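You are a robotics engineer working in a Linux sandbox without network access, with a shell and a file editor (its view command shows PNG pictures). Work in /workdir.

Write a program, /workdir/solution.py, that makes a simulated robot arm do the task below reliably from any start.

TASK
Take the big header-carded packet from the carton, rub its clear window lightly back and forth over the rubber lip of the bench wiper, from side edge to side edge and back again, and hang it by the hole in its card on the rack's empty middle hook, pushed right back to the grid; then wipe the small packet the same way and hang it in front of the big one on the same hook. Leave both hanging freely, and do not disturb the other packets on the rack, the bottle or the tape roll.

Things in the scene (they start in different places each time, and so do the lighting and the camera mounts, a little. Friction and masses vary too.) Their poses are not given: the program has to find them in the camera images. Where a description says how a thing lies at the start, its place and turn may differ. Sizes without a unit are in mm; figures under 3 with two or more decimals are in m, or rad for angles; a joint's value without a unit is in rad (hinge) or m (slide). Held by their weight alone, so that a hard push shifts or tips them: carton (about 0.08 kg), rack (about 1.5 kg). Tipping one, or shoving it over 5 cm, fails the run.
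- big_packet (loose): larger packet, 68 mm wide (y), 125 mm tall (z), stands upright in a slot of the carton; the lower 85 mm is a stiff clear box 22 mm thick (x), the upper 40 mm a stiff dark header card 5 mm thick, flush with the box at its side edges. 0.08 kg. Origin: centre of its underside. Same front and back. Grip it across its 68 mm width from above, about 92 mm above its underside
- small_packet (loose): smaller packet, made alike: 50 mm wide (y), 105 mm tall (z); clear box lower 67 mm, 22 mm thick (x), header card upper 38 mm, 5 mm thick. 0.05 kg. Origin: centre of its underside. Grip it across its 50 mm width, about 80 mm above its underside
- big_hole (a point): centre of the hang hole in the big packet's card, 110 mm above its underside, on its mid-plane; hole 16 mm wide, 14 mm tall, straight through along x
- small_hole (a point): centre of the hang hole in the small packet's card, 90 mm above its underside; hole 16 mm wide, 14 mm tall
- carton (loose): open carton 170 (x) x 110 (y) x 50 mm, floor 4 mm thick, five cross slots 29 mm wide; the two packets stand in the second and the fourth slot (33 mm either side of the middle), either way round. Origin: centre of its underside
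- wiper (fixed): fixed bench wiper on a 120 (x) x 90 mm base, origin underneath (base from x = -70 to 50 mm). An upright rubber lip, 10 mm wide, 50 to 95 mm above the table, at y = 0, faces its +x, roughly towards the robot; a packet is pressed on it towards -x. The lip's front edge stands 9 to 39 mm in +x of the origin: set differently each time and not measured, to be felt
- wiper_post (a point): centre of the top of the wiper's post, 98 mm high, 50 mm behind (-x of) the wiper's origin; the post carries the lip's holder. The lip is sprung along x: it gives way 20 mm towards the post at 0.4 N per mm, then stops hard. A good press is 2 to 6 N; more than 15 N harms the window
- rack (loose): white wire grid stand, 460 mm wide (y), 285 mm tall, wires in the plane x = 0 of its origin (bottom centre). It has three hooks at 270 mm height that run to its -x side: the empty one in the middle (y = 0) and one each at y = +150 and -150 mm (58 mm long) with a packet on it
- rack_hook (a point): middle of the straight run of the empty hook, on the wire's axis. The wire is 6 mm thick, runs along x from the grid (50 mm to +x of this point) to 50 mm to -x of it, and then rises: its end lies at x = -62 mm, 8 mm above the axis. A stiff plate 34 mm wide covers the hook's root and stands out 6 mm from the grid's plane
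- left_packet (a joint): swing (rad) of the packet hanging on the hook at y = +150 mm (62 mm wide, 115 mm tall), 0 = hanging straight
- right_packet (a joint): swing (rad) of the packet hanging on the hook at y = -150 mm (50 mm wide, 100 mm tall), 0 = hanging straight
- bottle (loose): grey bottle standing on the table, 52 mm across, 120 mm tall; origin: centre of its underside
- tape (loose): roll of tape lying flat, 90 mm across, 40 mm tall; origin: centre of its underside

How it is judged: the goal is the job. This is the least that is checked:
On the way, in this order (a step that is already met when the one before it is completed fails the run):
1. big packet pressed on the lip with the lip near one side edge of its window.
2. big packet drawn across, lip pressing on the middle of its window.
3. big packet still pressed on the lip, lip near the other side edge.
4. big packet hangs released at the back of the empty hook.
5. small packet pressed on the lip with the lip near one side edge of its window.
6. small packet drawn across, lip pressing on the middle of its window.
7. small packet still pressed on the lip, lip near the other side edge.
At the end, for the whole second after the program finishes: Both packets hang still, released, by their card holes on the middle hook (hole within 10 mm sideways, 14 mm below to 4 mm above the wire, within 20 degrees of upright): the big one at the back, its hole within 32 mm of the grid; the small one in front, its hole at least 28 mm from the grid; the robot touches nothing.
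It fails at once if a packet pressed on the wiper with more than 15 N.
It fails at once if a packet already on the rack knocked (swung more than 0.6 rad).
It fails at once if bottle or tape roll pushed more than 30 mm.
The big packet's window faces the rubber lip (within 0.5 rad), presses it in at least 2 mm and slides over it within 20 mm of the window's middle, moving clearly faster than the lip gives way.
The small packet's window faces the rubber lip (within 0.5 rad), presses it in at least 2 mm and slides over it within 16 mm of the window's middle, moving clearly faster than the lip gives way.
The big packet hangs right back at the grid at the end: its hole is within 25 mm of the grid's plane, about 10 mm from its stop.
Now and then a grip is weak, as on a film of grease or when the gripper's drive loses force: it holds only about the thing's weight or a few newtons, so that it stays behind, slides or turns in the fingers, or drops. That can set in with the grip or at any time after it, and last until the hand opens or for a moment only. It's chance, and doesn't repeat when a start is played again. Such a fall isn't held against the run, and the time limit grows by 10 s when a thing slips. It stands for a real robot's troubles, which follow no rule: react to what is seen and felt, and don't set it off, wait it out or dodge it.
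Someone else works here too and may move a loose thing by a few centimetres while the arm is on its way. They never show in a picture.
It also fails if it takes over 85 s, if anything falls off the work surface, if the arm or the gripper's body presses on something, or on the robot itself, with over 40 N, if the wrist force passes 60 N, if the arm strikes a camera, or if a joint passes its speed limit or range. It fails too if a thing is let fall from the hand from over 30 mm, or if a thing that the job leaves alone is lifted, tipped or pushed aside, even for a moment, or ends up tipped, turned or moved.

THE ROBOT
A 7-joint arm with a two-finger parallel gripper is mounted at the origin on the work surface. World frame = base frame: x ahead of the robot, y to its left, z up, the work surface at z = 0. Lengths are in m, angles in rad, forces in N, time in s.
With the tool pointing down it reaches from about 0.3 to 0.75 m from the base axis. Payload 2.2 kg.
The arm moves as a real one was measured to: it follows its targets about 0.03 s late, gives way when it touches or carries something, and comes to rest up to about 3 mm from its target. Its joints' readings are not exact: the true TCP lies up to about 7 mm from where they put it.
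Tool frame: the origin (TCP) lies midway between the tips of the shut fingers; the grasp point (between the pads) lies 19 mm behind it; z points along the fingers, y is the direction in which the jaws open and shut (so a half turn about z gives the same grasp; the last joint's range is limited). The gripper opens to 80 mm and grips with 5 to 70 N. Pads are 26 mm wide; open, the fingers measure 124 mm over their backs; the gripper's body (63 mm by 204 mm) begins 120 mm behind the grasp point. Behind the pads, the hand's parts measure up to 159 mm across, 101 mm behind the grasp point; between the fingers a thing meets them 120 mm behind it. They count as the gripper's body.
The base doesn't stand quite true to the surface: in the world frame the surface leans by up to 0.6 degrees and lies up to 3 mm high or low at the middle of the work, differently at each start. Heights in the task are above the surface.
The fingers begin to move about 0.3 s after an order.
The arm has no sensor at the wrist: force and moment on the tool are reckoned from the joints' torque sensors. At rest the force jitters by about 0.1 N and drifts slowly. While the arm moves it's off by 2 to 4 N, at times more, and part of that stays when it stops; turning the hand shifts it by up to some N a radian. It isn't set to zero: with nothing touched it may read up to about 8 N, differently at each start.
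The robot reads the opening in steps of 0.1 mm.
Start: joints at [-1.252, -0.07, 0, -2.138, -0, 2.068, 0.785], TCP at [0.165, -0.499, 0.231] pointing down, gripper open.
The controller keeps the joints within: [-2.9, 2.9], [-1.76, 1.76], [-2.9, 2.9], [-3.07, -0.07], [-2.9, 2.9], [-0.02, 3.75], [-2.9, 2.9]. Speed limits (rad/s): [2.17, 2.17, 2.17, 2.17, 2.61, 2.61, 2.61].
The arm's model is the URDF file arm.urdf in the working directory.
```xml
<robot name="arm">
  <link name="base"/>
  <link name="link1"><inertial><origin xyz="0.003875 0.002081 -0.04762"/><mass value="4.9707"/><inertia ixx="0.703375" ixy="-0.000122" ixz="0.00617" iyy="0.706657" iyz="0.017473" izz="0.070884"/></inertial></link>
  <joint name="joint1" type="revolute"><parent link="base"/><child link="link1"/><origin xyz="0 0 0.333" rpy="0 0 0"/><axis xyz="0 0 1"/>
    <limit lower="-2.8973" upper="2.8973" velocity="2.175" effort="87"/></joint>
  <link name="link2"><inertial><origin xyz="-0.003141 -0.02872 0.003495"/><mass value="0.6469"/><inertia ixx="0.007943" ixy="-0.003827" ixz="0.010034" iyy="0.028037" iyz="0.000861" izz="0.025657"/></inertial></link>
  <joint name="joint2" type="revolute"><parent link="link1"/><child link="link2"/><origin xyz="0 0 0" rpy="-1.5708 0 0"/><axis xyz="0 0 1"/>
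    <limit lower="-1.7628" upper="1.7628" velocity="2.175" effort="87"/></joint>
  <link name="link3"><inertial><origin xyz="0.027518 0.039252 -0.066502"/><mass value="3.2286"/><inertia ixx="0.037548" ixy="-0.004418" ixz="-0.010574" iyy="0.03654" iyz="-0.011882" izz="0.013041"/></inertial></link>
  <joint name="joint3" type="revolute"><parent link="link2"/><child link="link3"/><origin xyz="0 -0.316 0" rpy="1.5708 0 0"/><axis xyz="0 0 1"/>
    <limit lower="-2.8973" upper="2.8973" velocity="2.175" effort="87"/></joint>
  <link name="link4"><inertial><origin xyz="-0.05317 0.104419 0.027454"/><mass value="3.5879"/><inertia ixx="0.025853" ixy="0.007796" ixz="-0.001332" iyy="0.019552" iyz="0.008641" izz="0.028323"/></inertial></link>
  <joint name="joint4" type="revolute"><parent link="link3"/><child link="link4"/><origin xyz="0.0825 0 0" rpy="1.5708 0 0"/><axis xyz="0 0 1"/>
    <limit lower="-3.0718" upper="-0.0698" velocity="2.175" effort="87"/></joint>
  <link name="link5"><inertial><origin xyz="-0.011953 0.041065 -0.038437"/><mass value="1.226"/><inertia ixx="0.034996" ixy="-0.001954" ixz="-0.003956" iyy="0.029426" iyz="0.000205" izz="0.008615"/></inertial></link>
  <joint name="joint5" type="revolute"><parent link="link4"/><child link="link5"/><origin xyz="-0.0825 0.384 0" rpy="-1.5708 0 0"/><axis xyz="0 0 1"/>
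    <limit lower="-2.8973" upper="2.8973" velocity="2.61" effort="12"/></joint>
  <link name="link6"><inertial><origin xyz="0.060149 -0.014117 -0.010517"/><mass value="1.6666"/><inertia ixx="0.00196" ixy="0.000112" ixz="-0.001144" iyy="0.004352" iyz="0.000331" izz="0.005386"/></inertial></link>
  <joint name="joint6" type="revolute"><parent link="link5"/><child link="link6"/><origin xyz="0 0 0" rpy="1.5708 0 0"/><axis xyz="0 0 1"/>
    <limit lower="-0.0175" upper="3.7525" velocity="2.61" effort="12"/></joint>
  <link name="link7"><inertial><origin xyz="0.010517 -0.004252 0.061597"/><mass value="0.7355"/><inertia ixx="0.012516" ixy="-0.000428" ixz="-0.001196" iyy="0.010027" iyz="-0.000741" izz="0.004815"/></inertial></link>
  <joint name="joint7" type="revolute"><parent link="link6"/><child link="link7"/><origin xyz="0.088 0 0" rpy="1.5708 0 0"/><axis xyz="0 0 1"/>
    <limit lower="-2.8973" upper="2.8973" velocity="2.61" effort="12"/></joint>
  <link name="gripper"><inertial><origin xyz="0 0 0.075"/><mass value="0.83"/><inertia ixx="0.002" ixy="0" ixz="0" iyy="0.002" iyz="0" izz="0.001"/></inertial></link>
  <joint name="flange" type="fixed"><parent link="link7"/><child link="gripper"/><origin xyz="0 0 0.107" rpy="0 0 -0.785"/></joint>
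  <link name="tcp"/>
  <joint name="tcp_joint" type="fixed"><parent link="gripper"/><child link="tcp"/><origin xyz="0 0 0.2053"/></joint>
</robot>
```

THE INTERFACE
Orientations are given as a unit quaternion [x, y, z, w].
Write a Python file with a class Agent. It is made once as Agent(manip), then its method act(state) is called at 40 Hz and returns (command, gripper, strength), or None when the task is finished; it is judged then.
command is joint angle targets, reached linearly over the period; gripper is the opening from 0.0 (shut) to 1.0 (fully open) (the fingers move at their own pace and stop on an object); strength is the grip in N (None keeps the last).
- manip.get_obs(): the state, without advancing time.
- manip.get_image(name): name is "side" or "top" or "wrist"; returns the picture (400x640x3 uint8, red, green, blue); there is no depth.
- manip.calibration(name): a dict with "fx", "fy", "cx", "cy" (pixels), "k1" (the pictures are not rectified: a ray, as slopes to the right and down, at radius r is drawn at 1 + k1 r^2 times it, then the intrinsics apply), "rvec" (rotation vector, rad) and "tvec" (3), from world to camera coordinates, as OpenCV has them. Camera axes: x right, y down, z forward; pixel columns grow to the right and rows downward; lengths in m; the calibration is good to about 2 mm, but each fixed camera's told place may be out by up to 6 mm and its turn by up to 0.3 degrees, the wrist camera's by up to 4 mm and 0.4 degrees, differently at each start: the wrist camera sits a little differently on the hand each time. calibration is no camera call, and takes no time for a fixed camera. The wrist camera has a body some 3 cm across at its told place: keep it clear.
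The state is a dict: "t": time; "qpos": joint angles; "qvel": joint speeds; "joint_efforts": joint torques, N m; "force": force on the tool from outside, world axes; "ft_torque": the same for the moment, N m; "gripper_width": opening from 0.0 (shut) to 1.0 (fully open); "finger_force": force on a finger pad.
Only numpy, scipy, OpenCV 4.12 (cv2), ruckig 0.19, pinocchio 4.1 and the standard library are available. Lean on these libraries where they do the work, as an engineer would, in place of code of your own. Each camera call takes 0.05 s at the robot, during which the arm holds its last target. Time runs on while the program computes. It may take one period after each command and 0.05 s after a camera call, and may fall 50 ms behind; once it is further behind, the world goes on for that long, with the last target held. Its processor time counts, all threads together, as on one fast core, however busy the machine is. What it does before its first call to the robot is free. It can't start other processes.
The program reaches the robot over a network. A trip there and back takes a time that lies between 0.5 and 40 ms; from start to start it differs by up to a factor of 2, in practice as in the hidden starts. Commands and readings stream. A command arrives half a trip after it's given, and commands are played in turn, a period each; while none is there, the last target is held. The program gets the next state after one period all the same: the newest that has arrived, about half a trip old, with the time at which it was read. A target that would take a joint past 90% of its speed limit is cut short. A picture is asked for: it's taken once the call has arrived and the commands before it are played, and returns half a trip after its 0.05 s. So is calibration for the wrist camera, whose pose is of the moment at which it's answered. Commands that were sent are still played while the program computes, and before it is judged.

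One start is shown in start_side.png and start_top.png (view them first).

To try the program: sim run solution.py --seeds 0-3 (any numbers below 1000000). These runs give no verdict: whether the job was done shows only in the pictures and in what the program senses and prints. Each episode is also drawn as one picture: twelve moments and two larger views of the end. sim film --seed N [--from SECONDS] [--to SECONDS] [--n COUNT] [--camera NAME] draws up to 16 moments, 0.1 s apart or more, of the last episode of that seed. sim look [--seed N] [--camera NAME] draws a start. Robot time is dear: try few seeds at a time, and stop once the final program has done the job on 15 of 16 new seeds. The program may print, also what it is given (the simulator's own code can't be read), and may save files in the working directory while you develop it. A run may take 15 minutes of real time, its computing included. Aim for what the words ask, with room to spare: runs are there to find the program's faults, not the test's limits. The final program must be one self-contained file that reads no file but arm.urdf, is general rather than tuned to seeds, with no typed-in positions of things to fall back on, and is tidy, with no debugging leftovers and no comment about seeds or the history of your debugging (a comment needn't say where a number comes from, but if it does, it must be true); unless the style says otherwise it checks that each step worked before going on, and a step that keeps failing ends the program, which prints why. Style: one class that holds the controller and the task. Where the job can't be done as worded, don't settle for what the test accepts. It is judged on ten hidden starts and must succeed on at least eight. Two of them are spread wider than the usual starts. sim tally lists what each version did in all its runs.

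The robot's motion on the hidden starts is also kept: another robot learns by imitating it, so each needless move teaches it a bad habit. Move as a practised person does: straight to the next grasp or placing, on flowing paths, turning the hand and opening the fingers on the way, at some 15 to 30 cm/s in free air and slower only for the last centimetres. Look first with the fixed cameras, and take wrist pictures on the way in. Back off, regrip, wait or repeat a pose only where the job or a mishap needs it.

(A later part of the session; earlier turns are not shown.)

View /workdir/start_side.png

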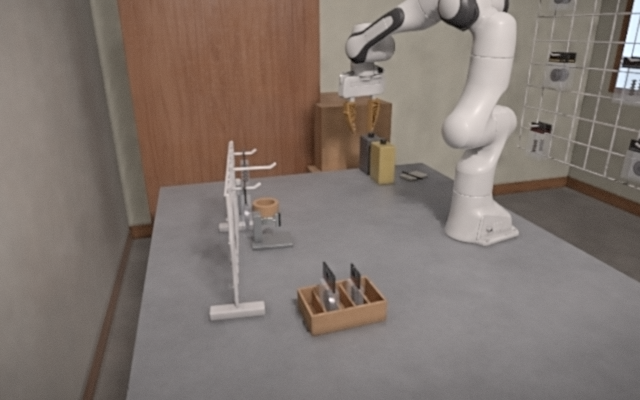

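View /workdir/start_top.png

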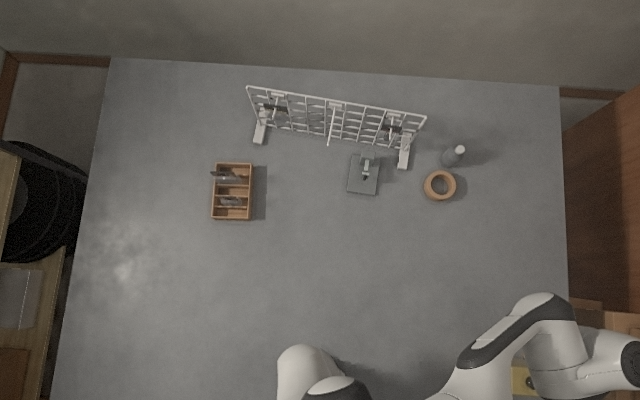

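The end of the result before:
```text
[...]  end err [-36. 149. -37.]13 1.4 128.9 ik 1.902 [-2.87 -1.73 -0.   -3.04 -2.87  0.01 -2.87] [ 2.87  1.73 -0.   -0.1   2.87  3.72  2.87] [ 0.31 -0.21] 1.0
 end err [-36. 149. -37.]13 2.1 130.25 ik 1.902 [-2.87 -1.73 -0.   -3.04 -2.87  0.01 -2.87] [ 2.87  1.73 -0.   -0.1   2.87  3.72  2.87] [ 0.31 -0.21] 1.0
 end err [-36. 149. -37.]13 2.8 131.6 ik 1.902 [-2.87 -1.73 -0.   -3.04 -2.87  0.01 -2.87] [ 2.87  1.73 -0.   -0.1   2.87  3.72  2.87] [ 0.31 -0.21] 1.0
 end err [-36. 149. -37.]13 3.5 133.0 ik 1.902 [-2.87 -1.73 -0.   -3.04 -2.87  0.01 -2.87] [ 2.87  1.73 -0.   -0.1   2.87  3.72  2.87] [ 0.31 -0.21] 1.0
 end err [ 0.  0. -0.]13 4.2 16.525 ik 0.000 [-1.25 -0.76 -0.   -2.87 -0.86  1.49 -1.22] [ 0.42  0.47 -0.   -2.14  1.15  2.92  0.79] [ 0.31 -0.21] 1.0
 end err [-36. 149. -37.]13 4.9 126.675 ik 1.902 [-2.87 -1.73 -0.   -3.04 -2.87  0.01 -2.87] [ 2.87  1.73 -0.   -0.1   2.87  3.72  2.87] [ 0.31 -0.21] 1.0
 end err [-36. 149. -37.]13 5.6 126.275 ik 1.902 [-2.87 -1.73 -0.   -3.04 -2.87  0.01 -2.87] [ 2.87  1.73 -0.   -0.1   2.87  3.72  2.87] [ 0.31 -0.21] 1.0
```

```bash
cd /workdir; cat -n solution.py | sed -n 1,420p
```

```bash
cd /workdir; cat -n solution.py | sed -n 420,900p
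```

```bash
cd /workdir/dev; cat t9.py; cat logw.py; cat go.py; cat pl.py; cat ld.py
```

```text
     1	"""Wipe two header-carded packets on the bench wiper and hang them on the rack's middle hook.
     2	
     3	The top camera gives the rough layout. On the way in to each thing the wrist camera fits an edge
     4	model of it, so that the arm's and the camera's errors largely cancel. Poses are 4x4 matrices in
     5	metres; models and offsets are written in mm. A packet's frame lies in its hang hole, z up its card.
     6	"""
     7	from collections import deque
     8	from types import SimpleNamespace
     9	
    10	import cv2
    11	import numpy as np
    12	import pinocchio as pin
    13	from scipy.spatial.transform import Rotation
    14	
    15	MM = 1e-3
    16	PERIOD = 0.025
    17	STROKE = 80  # the gripper's full opening, mm
    18	STRENGTH = 60  # N
    19	FRICTION = np.array([1.3, 1.6, 0, 1.1, 3.0, 1.5, 3.5]) * 1e-3  # fed forward against each joint's friction, rad
    20	PRESS, LIP_RATE = 4.0, 0.4  # N, N per mm
    21	HOOK_SEEN_HIGH = 2.2  # mm by which the hook is seen higher than it is felt, on average
    22	
    23	BIG = SimpleNamespace(name="big", width=68, height=125, box=85, hole=110, grip=94, hang=16.5, hang_range=(8, 22))
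    24	SMALL = SimpleNamespace(name="small", width=50, height=105, box=67, hole=90, grip=82, hang=55, hang_range=(36, 90))
    25	
    26	
    27	# ---------------------------------------------------------------- geometry
    28	
    29	def frame(xyz=(0, 0, 0), yaw=0.0, pitch=0.0, roll=0.0):
    30	    T = np.eye(4)
    31	    T[:3, :3] = Rotation.from_euler("ZYX", [yaw, pitch, roll]).as_matrix()
    32	    T[:3, 3] = xyz
    33	    return T
    34	
    35	
    36	def at(T, x=0, y=0, z=0, pitch=0.0):
    37	    """The pose (x, y, z) mm along T's own axes, pitched forward."""
    38	    return T @ frame(np.array([x, y, z]) * MM, pitch=pitch)
    39	
    40	
    41	def apply(T, points):
    42	    return np.asarray(points) @ T[:3, :3].T + T[:3, 3]
    43	
    44	
    45	def offset(origin, T):
    46	    """Where T lies in origin's axes, mm."""
    47	    return apply(np.linalg.inv(origin), T[:3, 3]) / MM
    48	
    49	
    50	def heading(T):
    51	    return np.arctan2(T[1, 0], T[0, 0])
    52	
    53	
    54	def bearing(T):
    55	    return np.arctan2(T[1, 3], T[0, 3])
    56	
    57	
    58	def level(T, z=None):
    59	    return frame((*T[:2, 3], T[2, 3] if z is None else z), heading(T))
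    60	
    61	
    62	def coordinates(T):
    63	    """Position and Euler angles, with the yaw in the turn that the last joint's range covers."""
    64	    yaw, pitch, roll = Rotation.from_matrix(T[:3, :3]).as_euler("ZYX")
    65	    lowest = bearing(T) - 0.75 * np.pi
    66	    return np.r_[T[:3, 3], lowest + (yaw - lowest) % (2 * np.pi), pitch, roll]
    67	
    68	
    69	def sweep(reach, step):
    70	    return np.arange(-reach, reach + step / 2, step)
    71	
    72	
    73	# ---------------------------------------------------------------- edge models
    74	# A stroke is an edge (radius 0) or a wire. Its shade is +1 if brighter inside, -1 if darker, 0 if either.
    75	
    76	def wire(a, b, radius, shade=0):
    77	    return [[*a, *b, radius, shade]]
    78	
    79	
    80	def rectangle(x0, x1, y0, y1, z, shade=0):
    81	    corners = [(x0, y0, z), (x1, y0, z), (x1, y1, z), (x0, y1, z)]
    82	    return [[*corners[i], *corners[(i + 1) % 4], 0, shade] for i in range(4)]
    83	
    84	
    85	def model(strokes, pitch):
    86	    """Cut strokes into pieces about pitch mm long. A stroke listed twice counts double."""
    87	    rows = []
    88	    for s in np.array(strokes, float):
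    89	        count = max(1, round(np.linalg.norm(s[3:6] - s[:3]) / pitch))
    90	        step = (s[3:6] - s[:3]) / count
    91	        rows += [[*(s[:3] + (i + 0.5) * step), *(step / 2), *s[6:]] for i in range(count)]
    92	    rows = np.array(rows)
    93	    return SimpleNamespace(at=rows[:, :3] * MM, half=rows[:, 3:6] * MM, radius=rows[:, 6] * MM, shade=rows[:, 7])
    94	
    95	
    96	RACK = model(
    97	    [s for y in np.linspace(-230, 230, 10)[1:-1] for s in wire((0, y, 30), (0, y, 285), 2.2)]
    98	    + [s for z in np.linspace(20, 285, 6) for s in wire((4, -230, z), (4, 230, z), 2.2, 1)]
    99	    + [s for y in (-230, 230) for s in wire((0, y, 30), (0, y, 285), 4) + rectangle(-60, 60, y - 15, y + 15, 16, 1)]
   100	    + 3 * (wire((-8, 0, 270), (-100, 0, 270), 3) + wire((-100, 0, 270), (-112, 0, 278), 3)
   101	           + wire((-114.7, 1.5, 279), (-114.7, -1.5, 279), 0)), 20)
   102	RACK_FEET = model([s for y in (-230, 230) for s in rectangle(-60, -10, y - 15, y + 15, 16, 1)[::2]
   103	                   + 3 * wire((-60, y + 12, 16), (-60, y - 12, 16), 0, 1)], 14)
   104	RACK_TOP = model(wire((-112, 0, 278), (0, 0, 278), 0) + wire((0, -230, 285), (0, 230, 285), 0)
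   105	                 + [s for y in (-150, 150) for s in wire((-70, y, 278), (0, y, 278), 0)], 5)
   106	CARTON_RIM = model(rectangle(-85, 85, -55, 55, 50, 1), 20)
   107	CARTON = model(rectangle(-85, 85, -55, 55, 50) + rectangle(-81, 81, -51, 51, 50, -1)
   108	               + [s for x in (-49.8, -16.6, 16.6, 49.8) for s in wire((x, -50, 50), (x, 50, 50), 2, 1)], 12)
   109	WIPER_BASE = model(rectangle(-70, 50, -45, 45, 10), 10)
   110	# These two have their origin under the lip's front edge.
   111	LIP_ROUGH = model(wire((-12, -10, 97), (-12, 10, 97), 3, 1) + wire((-4, -3, 85), (-4, 3, 85), 4, -1)
   112	                  + wire((-50, 0, 83), (-20, 0, 83), 6, 1), 5)
   113	LIP = model(2 * (rectangle(-16, -9, -10.6, 10.6, 96.5, 1) + wire((-48, 0, 83.5), (-24, 0, 83.5), 5.3, 1))
   114	            + rectangle(-70, 10, -44.3, 44.3, 10)[::2], 7)
   115	OPEN_FINGERS = model([s for g in (1, -1) for s in
   116	                      wire((12.4, g * 39.5, -2.4), (-12.4, g * 39.5, -2.4), 0, g)
   117	                      + wire((-12.4, g * 39.5, -2.4), (-12.6, g * 39.5, -50), 0, g)
   118	                      + wire((12.4, g * 43.3, -2.4), (12.6, g * 57.4, -30), 0, -g)], 5)
   119	
   120	
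   121	# ---------------------------------------------------------------- pictures
   122	
   123	def make_view(image, calibration, pose=None):
   124	    """A picture with its lens and its camera's pose. Edges are sought only above its row 'bottom'."""
   125	    if pose is None:
   126	        to_camera = np.eye(4)
   127	        to_camera[:3, :3] = Rotation.from_rotvec(calibration["rvec"]).as_matrix()
   128	        to_camera[:3, 3] = calibration["tvec"]
   129	        pose = np.linalg.inv(to_camera)
   130	    rgb = cv2.GaussianBlur(image.astype(np.float32), (0, 0), 0.7)
   131	    return SimpleNamespace(rgb=rgb, grey=cv2.cvtColor(rgb, cv2.COLOR_RGB2GRAY), pose=pose, bottom=len(image),
   132	                           focal=np.array([calibration["fx"], calibration["fy"]]),
   133	                           centre=np.array([calibration["cx"], calibration["cy"]]), k1=calibration["k1"])
   134	
   135	
   136	def altered(view, **changes):
   137	    return SimpleNamespace(**{**vars(view), **changes})
   138	
   139	
   140	def ahead(view):
   141	    """The part of a wrist picture that the fingers and a held packet leave free."""
   142	    return altered(view, bottom=230)
   143	
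   144	
   145	def tinted(view, full):
   146	    """The view with brightness replaced by how much more orange than the table a pixel is, up to full."""
   147	    red, blue = view.rgb[..., 0], view.rgb[..., 2]
   148	    tint = (red - blue) / (red + blue + 20)
   149	    tint = np.clip((tint - np.median(tint[::8, ::8])) / full, 0, 1) * 100
   150	    return altered(view, grey=tint, rgb=cv2.merge([tint] * 3))
   151	
   152	
   153	def inked(view, shaded=True):
   154	    """The view with only dark, colourless things such as the cards left dark.
   155	    If shaded, colour is weighed against brightness, so that cardboard in deep shadow drops out too."""
   156	    red, blue = view.rgb[..., 0], view.rgb[..., 2]
   157	    colour = red - np.median(red[::8, ::8] / (blue[::8, ::8] + 1)) * blue
   158	    colour = 500 * (colour / (red + blue + 20) - 0.01) if shaded else 2 * colour
   159	    ink = np.minimum(red + np.maximum(colour, 0), 1.1 * np.median(red[::8, ::8]))
   160	    return altered(view, grey=ink, rgb=cv2.merge([ink] * 3))
   161	
   162	
   163	def project(view, points):
   164	    local = (points - view.pose[:3, 3]) @ view.pose[:3, :3]
   165	    slopes = local[..., :2] / np.maximum(local[..., 2:], 0.01)
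   166	    r2 = np.minimum(slopes[..., :1] ** 2 + slopes[..., 1:] ** 2, 2.0)
   167	    return slopes * (1 + view.k1 * r2) * view.focal + view.centre
   168	
   169	
   170	def sample(image, pixels):
   171	    flat = pixels.reshape(len(pixels), -1, 2).astype(np.float32)
   172	    values = cv2.remap(image, flat, None, cv2.INTER_LINEAR, borderMode=cv2.BORDER_REPLICATE)
   173	    return values.reshape(pixels.shape[:-1] + image.shape[2:])
   174	
   175	
   176	def overhead(view, centre, size, step):
   177	    """The view resampled on a level grid about a point, and the grid's points."""
   178	    x, y = (c + sweep(s / 2, step) for c, s in zip(centre, size))
   179	    grid = np.stack(np.broadcast_arrays(x[:, None], y[None], centre[2]), -1)
   180	    return sample(view.grey, project(view, grid)), grid
   181	
   182	
   183	def match(image, grid, patches, reach, yaws, method):
   184	    """The level pose at which a pattern of patches (x0, x1, y0, y1, value) best matches an overhead image."""
   185	    step = grid[1, 0, 0] - grid[0, 0, 0]
   186	    middle = np.round(np.array(reach) * MM / step).astype(int)
   187	    matches = []
   188	    for yaw in yaws:
   189	        pattern, turn = np.zeros(2 * middle + 1, np.float32), frame(yaw=yaw)
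   190	        for *sides, value in patches:
   191	            corners = apply(turn, np.array(rectangle(*sides, 0))[:, :3])[:, :2] * MM / step + middle
   192	            cv2.fillConvexPoly(pattern, np.round(corners[:, ::-1] * 16).astype(np.int32), value, shift=4)
   193	        _, score, _, (j, i) = cv2.minMaxLoc(cv2.matchTemplate(image, pattern / np.linalg.norm(pattern), method))
   194	        matches.append((frame(grid[i + middle[0], j + middle[1]], yaw), score))
   195	    return best(matches)
   196	
   197	
   198	def best(results):
   199	    return max(results, key=lambda result: result[1])
   200	
   201	
   202	def level_poses(T, xs, ys, turns=(0.0,), zs=(0.0,)):
   203	    """Candidate poses (x, y, z, yaw) at offsets along T's axes."""
   204	    grid = np.stack(np.meshgrid(xs, ys, zs, turns), -1).reshape(-1, 4)
   205	    return np.c_[apply(T, grid[:, :3] * MM), grid[:, 3] + heading(T)]
   206	
   207	
   208	def brightness(view, poses, points):
   209	    """The view's brightness at a thing's points, for each of its candidate poses."""
   210	    c, s = np.cos(poses[:, 3:]), np.sin(poses[:, 3:])
   211	    x, y, z = np.transpose(points)
   212	    world = np.stack([c * x - s * y, s * x + c * y, z + 0 * c], -1) + poses[:, None, :3]
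   213	    return sample(view.grey, project(view, world))
   214	
   215	
   216	def search(view, shape, poses, reach):
   217	    """The candidate pose at which the model's edges have most contrast over reach mm, and that contrast."""
   218	    middle = poses.mean(0)
   219	    across = np.cross(shape.half, offset(frame(middle[:3], middle[3]), view.pose) * MM - shape.at)
   220	    across *= ((shape.radius + reach * MM) / np.linalg.norm(across, axis=1))[:, None]
   221	    is_wire = shape.radius[:, None] > 0
   222	    inside, outside, other = (brightness(view, poses, shape.at + across * k)
   223	                              for k in (np.where(is_wire, 0, -1), 1, np.where(is_wire, -1, 1)))
   224	    signed = np.minimum(shape.shade * (inside - outside), shape.shade * (inside - other))
   225	    score = np.tanh(np.where(shape.shade == 0, np.abs(inside - outside), signed) / 20).mean(1)
   226	    k = np.argmax(score)
   227	    return frame(poses[k, :3], poses[k, 3]), score[k]
   228	
   229	
   230	def imaged(view, shape, T):
   231	    """A model's pieces in pixels: centre, half-length, outward normal, half-width, and which are in view."""
   232	    points, half = apply(T, shape.at), shape.half @ T[:3, :3].T
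   233	    pixel = project(view, points)
   234	    along = project(view, points + half) - pixel
   235	    length = np.linalg.norm(along, axis=1) + 1e-9
   236	    normal = along[:, ::-1] * [-1, 1] / length[:, None]
   237	    side = np.cross(points - view.pose[:3, 3], half)
   238	    side *= (shape.radius / (np.linalg.norm(side, axis=1) + 1e-12))[:, None]
   239	    width = np.abs(((project(view, points + side) - pixel) * normal).sum(1))
   240	    seen = ((pixel > 4) & (pixel < [view.grey.shape[1] - 5, view.bottom - 5])).all(1)
   241	    return pixel, along, normal, width, seen & (length > 0.3)
   242	
   243	
   244	def find_edges(view, shape, T, span):
   245	    """For the pieces in view: their index, the best edge within span pixels, their normal and a weight."""
   246	    *pieces, seen = imaged(view, shape, T)
   247	    if seen.sum() < 4:
   248	        return None
   249	    pixel, along, normal, width, shade = (a[seen] for a in (*pieces, shape.shade[:, None]))
   250	    steps = sweep(span + 1.5, 1.0)
   251	    lanes = pixel[:, None] + along[:, None] * np.linspace(-0.75, 0.75, 4)[:, None]
   252	    flanks = []
   253	    for side in (1, -1):
   254	        across = (steps + side * width[:, None])[..., None] * normal[:, None]
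   255	        slope = np.diff(sample(view.rgb, lanes[:, :, None] + across[:, None]).mean(1), axis=1)
   256	        flanks.append(np.where(shade == 0, np.sqrt((slope ** 2).mean(2)), np.maximum(-side * shade * slope.mean(2), 0)))
   257	    response = np.where(width[:, None] > 0, np.sqrt(flanks[0] * flanks[1]), flanks[0])
   258	    shifts = sweep(span, 1.0)
   259	    k = np.argmax(response[:, 1:-1] * np.exp(-0.5 * (shifts / span) ** 2), axis=1)
   260	    a, b, c = (response[np.arange(len(k)), k + i] for i in range(3))
   261	    peak = (b >= a) & (b >= c)
   262	    shift = shifts[k] + np.where(peak, 0.5 * (c - a) / np.maximum(2 * b - a - c, 1e-6), 0)
   263	    return np.flatnonzero(seen), pixel + shift[:, None] * normal, normal, peak * np.clip((b - 1.5) / 5, 0, 1)
   264	
   265	
   266	def nudge(T, twist):
   267	    return T @ pin.SE3(pin.exp3(twist[3:]), twist[:3]).homogeneous
   268	
   269	
   270	def fit(view, shape, prior, spread, spans):
   271	    """Refine a pose on the picture's edges, searching each of spans (pixels) in turn. spread is the prior's
   272	    uncertainty along and about its own axes (mm, mrad). Returns the pose and the share of edges found."""
   273	    twist, stiffness = np.zeros(6), (np.array(spread) * MM) ** -2.0
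   274	    for span in spans:
   275	        edges = find_edges(view, shape, nudge(prior, twist), span)
   276	        if edges is None:
   277	            return prior, 0.0
   278	        index, found, normal, weight = edges
   279	        error, *nudged = (((project(view, apply(nudge(prior, twist + d), shape.at[index])) - found) * normal).sum(1)
   280	                          for d in np.vstack([np.zeros(6), np.eye(6) * 1e-5]))
   281	        J = (np.transpose(nudged) - error[:, None]) * 1e5
   282	        step = np.zeros(6)
   283	        for scale in span * np.array([1, 0.6, 0.4, 0.25, 0.25]):
   284	            w = weight / (1 + ((error + J @ step) / scale) ** 2) ** 2
   285	            step = -np.linalg.solve(J.T @ (J * w[:, None]) + np.diag(stiffness), J.T @ (w * error) + stiffness * twist)
   286	        twist = twist + step
   287	    return nudge(prior, twist), np.mean((np.abs(error + J @ step) < 1) & (weight > 0.2))
   288	
   289	
   290	# ---------------------------------------------------------------- finding things from the top camera
   291	
   292	def find_rack(view):
   293	    grey, grid = overhead(view, (0.65, 0, 0.277), (0.75, 1.3), 0.004)
   294	    ridges = np.minimum(cv2.morphologyEx(grey, cv2.MORPH_TOPHAT, np.ones((5, 5))), 40)
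   295	    top = [(18, 32, -230, 230, -0.5), (5, 7, -230, 230, 1), (-112, 0, -1, 1, 3),
   296	           (-5, -3, 135, 165, 1), (-5, -3, -165, -135, 1)]
   297	    T = match(ridges, grid, top, (200, 260), sweep(0.7, 0.035), cv2.TM_CCORR)[0]
   298	    return fit(view, RACK, level(T, 0), (5, 5, 1, 2, 2, 30), (4, 2, 2))
   299	
   300	
   301	def find_carton(view):
   302	    step = 0.003
   303	    orange, grid = overhead(tinted(view, 0.2), (0.52, 0, 0.04), (0.7, 1.3), step)
   304	    mask = cv2.morphologyEx((orange > 45).astype(np.uint8), cv2.MORPH_CLOSE, np.ones((5, 5)))
   305	    boxes = [(np.eye(4), -1.0)]
   306	    for contour in cv2.findContours(mask, cv2.RETR_EXTERNAL, cv2.CHAIN_APPROX_SIMPLE)[0]:
   307	        corners = cv2.boxPoints(cv2.minAreaRect(contour))[:, ::-1] * step + grid[0, 0, :2]
   308	        short, long = sorted(np.diff(corners[:3], axis=0), key=np.linalg.norm)
   309	        x, y = long * np.sign(long @ corners.mean(0))
   310	        misfit = abs(np.linalg.norm(short) - 0.115) + abs(np.linalg.norm(long) - 0.173)
   311	        boxes.append((frame((*corners.mean(0), 0), np.arctan2(y, x)), -misfit))
   312	    return fit(view, CARTON, best(boxes)[0], (5, 5, 1, 2, 2, 30), (3, 2, 2))
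   313	
   314	
   315	def find_lip(view, rack, carton):
   316	    """The wiper's frame, moved to the lip's front edge: a black spot before a bright arm, over the base."""
   317	    area = (0.52, 0, 0.085), (0.6, 1.1), 0.003
   318	    grey, grid = overhead(view, *area)
   319	    dark = cv2.morphologyEx(grey, cv2.MORPH_BLACKHAT, np.ones((9, 9))) / (grey + 10)
   320	    dark *= (overhead(tinted(view, 0.2), *area)[0] < 40) & (apply(np.linalg.inv(rack), grid)[..., 0] < -0.08)
   321	    dark *= (np.abs(apply(np.linalg.inv(carton), grid)[..., :2]) > (0.1, 0.08)).any(-1)
   322	    spots = np.argwhere(dark == cv2.dilate(dark, np.ones((9, 9))))
   323	    heads = [search(view, LIP_ROUGH, level_poses(frame((*grid[i, j, :2], 0), np.pi), (-2, 1, 4, 7), (-3, 0, 3),
   324	                                                 sweep(0.8, 0.1)), 4)
   325	             for i, j in spots[np.argsort(-dark[tuple(spots.T)])[:12]]]
   326	    wipers = []
   327	    for head, score in sorted(heads, key=lambda head: -head[1])[:4]:
   328	        poses = level_poses(at(head, -24), sweep(18, 3), sweep(9, 3), sweep(0.2, 0.05))
   329	        base, base_score = search(view, WIPER_BASE, poses, 3)
   330	        base = fit(view, WIPER_BASE, base, (5, 5, 1, 2, 2, 50), (2, 2))[0]
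   331	        wipers.append((frame(head[:3, 3], heading(base)), (score + base_score) / 2))
   332	    return best(wipers)
   333	
   334	
   335	# ---------------------------------------------------------------- placing things with the wrist camera
   336	
   337	def spot_carton(view, guess):
   338	    """The carton near guess, or further off if someone has moved it."""
   339	    orange = tinted(view, 0.15)
   340	    for reach, turn in ((20, 0), (76, 0.4)):
   341	        T, score = search(orange, CARTON_RIM, level_poses(guess, sweep(reach, 4), sweep(reach, 4), sweep(turn, 0.05)), 4)
   342	        if score > 0.85:
   343	            break
   344	    T = fit(orange, CARTON_RIM, T, (4, 4, 4, 2, 2, 40), (8, 4, 2))[0]
   345	    return fit(view, CARTON, level(T), (2, 2, 4, 5, 5, 10), (2, 2, 2))
   346	
   347	
   348	def spot_lip(view, guess):
   349	    T = search(view, LIP_ROUGH, level_poses(guess, sweep(26, 2), sweep(24, 2)), 3)[0]
   350	    T, score = search(view, LIP, level_poses(T, sweep(6, 1), sweep(4, 1), sweep(0.14, 0.02)), 1.2)
   351	    return fit(view, LIP, T, (2, 2, 2, 3, 3, 20), (3, 2))[0], score
   352	
   353	
   354	def spot_rack(view, guess):
   355	    """The rack near guess, or further off if someone has moved it."""
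   356	    spread, fits = (4, 4, 4, 12, 12, 20), []
   357	    for reach, turn in ((20, 0.02), (68, 0.12)):
   358	        T = search(view, RACK_FEET, level_poses(guess, sweep(reach, 4), sweep(reach, 4), sweep(turn, 0.02)), 4)[0]
   359	        T = fit(view, RACK_FEET, T, (4, 4, 1, 1, 1, 20), (8, 6))[0]
   360	        fits += [fit(view, RACK, T @ frame((0, 0, z), roll=roll), spread, (8, 5, 3))
   361	                 for z in (-0.004, 0.003) for roll in (-0.012, 0, 0.012)]
   362	        T, share = fit(view, RACK, best(fits)[0], spread, (5, 3, 2, 2))
   363	        if share > 0.5:
   364	            break
   365	    return T, share
   366	
   367	
   368	def spot_strip(ink, poses, half_width, z, ends, spread):
   369	    """The candidate pose at which a card's top shows best as an evenly dark strip of just the given width,
   370	    refined, and how well. ends is the stretch of its 5 mm thickness over which its ends can be seen."""
   371	    def shade(xs, ys):
   372	        return brightness(ink, poses, np.array([(x, y, z) for x in xs for y in ys]) * MM)
   373	
   374	    along = np.linspace(3 - half_width, half_width - 3, 7)
   375	    strip = shade((-1.5, 1.5), along)
   376	    beside = [shade((x,), along).mean(1) - strip.mean(1) for x in (-3.6, 3.6)]
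   377	    beyond = [shade(ends, (g * (half_width + 1.2), g * (half_width + 2.5))).mean(1)
   378	              - shade(ends, (g * (half_width - 1.2),)).mean(1) for g in (-1, 1)]
   379	    contrast = np.minimum(*beyond) + 0.5 * np.maximum(*beside) + 0.25 * np.minimum(*beside) - 2 * strip.std(1)
   380	    score = contrast / strip.mean(1).clip(50)
   381	    k = np.argmax(score)
   382	    shape = model(rectangle(-2.5, 2.5, -half_width, half_width, z, -1)[1::2]
   383	                  + 6 * rectangle(*ends, -half_width, half_width, z, -1)[::2], 6)
   384	    return fit(ink, shape, frame(poses[k, :3], poses[k, 3]), spread, (3, 2))[0], score[k]
   385	
   386	
   387	def spot_upright(ink, packet, poses, height_spread=0.2):
   388	    return spot_strip(ink, poses, packet.width / 2, packet.height - packet.hole, (-1, 1), (1, 2, height_spread, 2, 2, 20))
   389	
   390	
   391	def spot_in_slot(ink, packet, carton, slot):
   392	    poses = level_poses(at(carton, 33 * slot, 0, 4 + packet.hole), sweep(7, 1), sweep(53 - packet.width / 2, 1))
   393	    return spot_upright(ink, packet, poses)
   394	
   395	
   396	def spot_on_hook(view, packet, rack, near, far):
   397	    poses = level_poses(at(rack, z=266 - HOOK_SEEN_HIGH), -np.arange(near, far, 0.8), sweep(7, 1), sweep(0.12, 0.04))
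   398	    return spot_upright(inked(view), packet, poses)
   399	
   400	
   401	def spot_held(view, packet, expected, hold, gap):
   402	    """How far (mm) the top of a gripped card lies from where it is expected, and how well it shows.
   403	    Between the pads, which it sinks into, it ends at their gap; ahead of them it shows its full width."""
   404	    ink = altered(inked(view, shaded=False), pose=np.linalg.inv(expected) @ view.pose)
   405	    z = packet.height - packet.hole
   406	    poses = level_poses(np.eye(4), sweep(14, 0.7), (0,), zs=np.arange(-36, 10, 1.0))
   407	    sunk = apply(hold, poses[:, :3] + np.array([-2.5, 0, z]) * MM)[:, 0] < 10.6 * MM
   408	    cases = (sunk, (gap - 0.3) / 2, (-2.1, -0.9)), (~sunk, (packet.width - 0.7) / 2, (0.9, 2.1))
   409	    T, score = best(spot_strip(ink, poses[where], half_width, z, ends, (2, 1, 3, 1, 1, 20))
   410	                    for where, half_width, ends in cases if where.any())
   411	    return T[:3, 3] / MM, score
   412	
   413	
   414	def spot_lying(view, packet, near):
   415	    """A packet lying on its face: a frame in its hole with x towards the card's top and z up, and a score."""
   416	    ink, y = inked(view), packet.width / 2
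   417	    top, foot = packet.height - packet.hole, packet.box - packet.hole
   418	    card = [(foot - 8, top + 8, -y - 8, y + 8, 1), (foot, top, -y, y, -1), (-7, 7, -8, 8, 1)]
   419	    matches = []
   420	    for z in (0.014, 0.04, 0.064):
```

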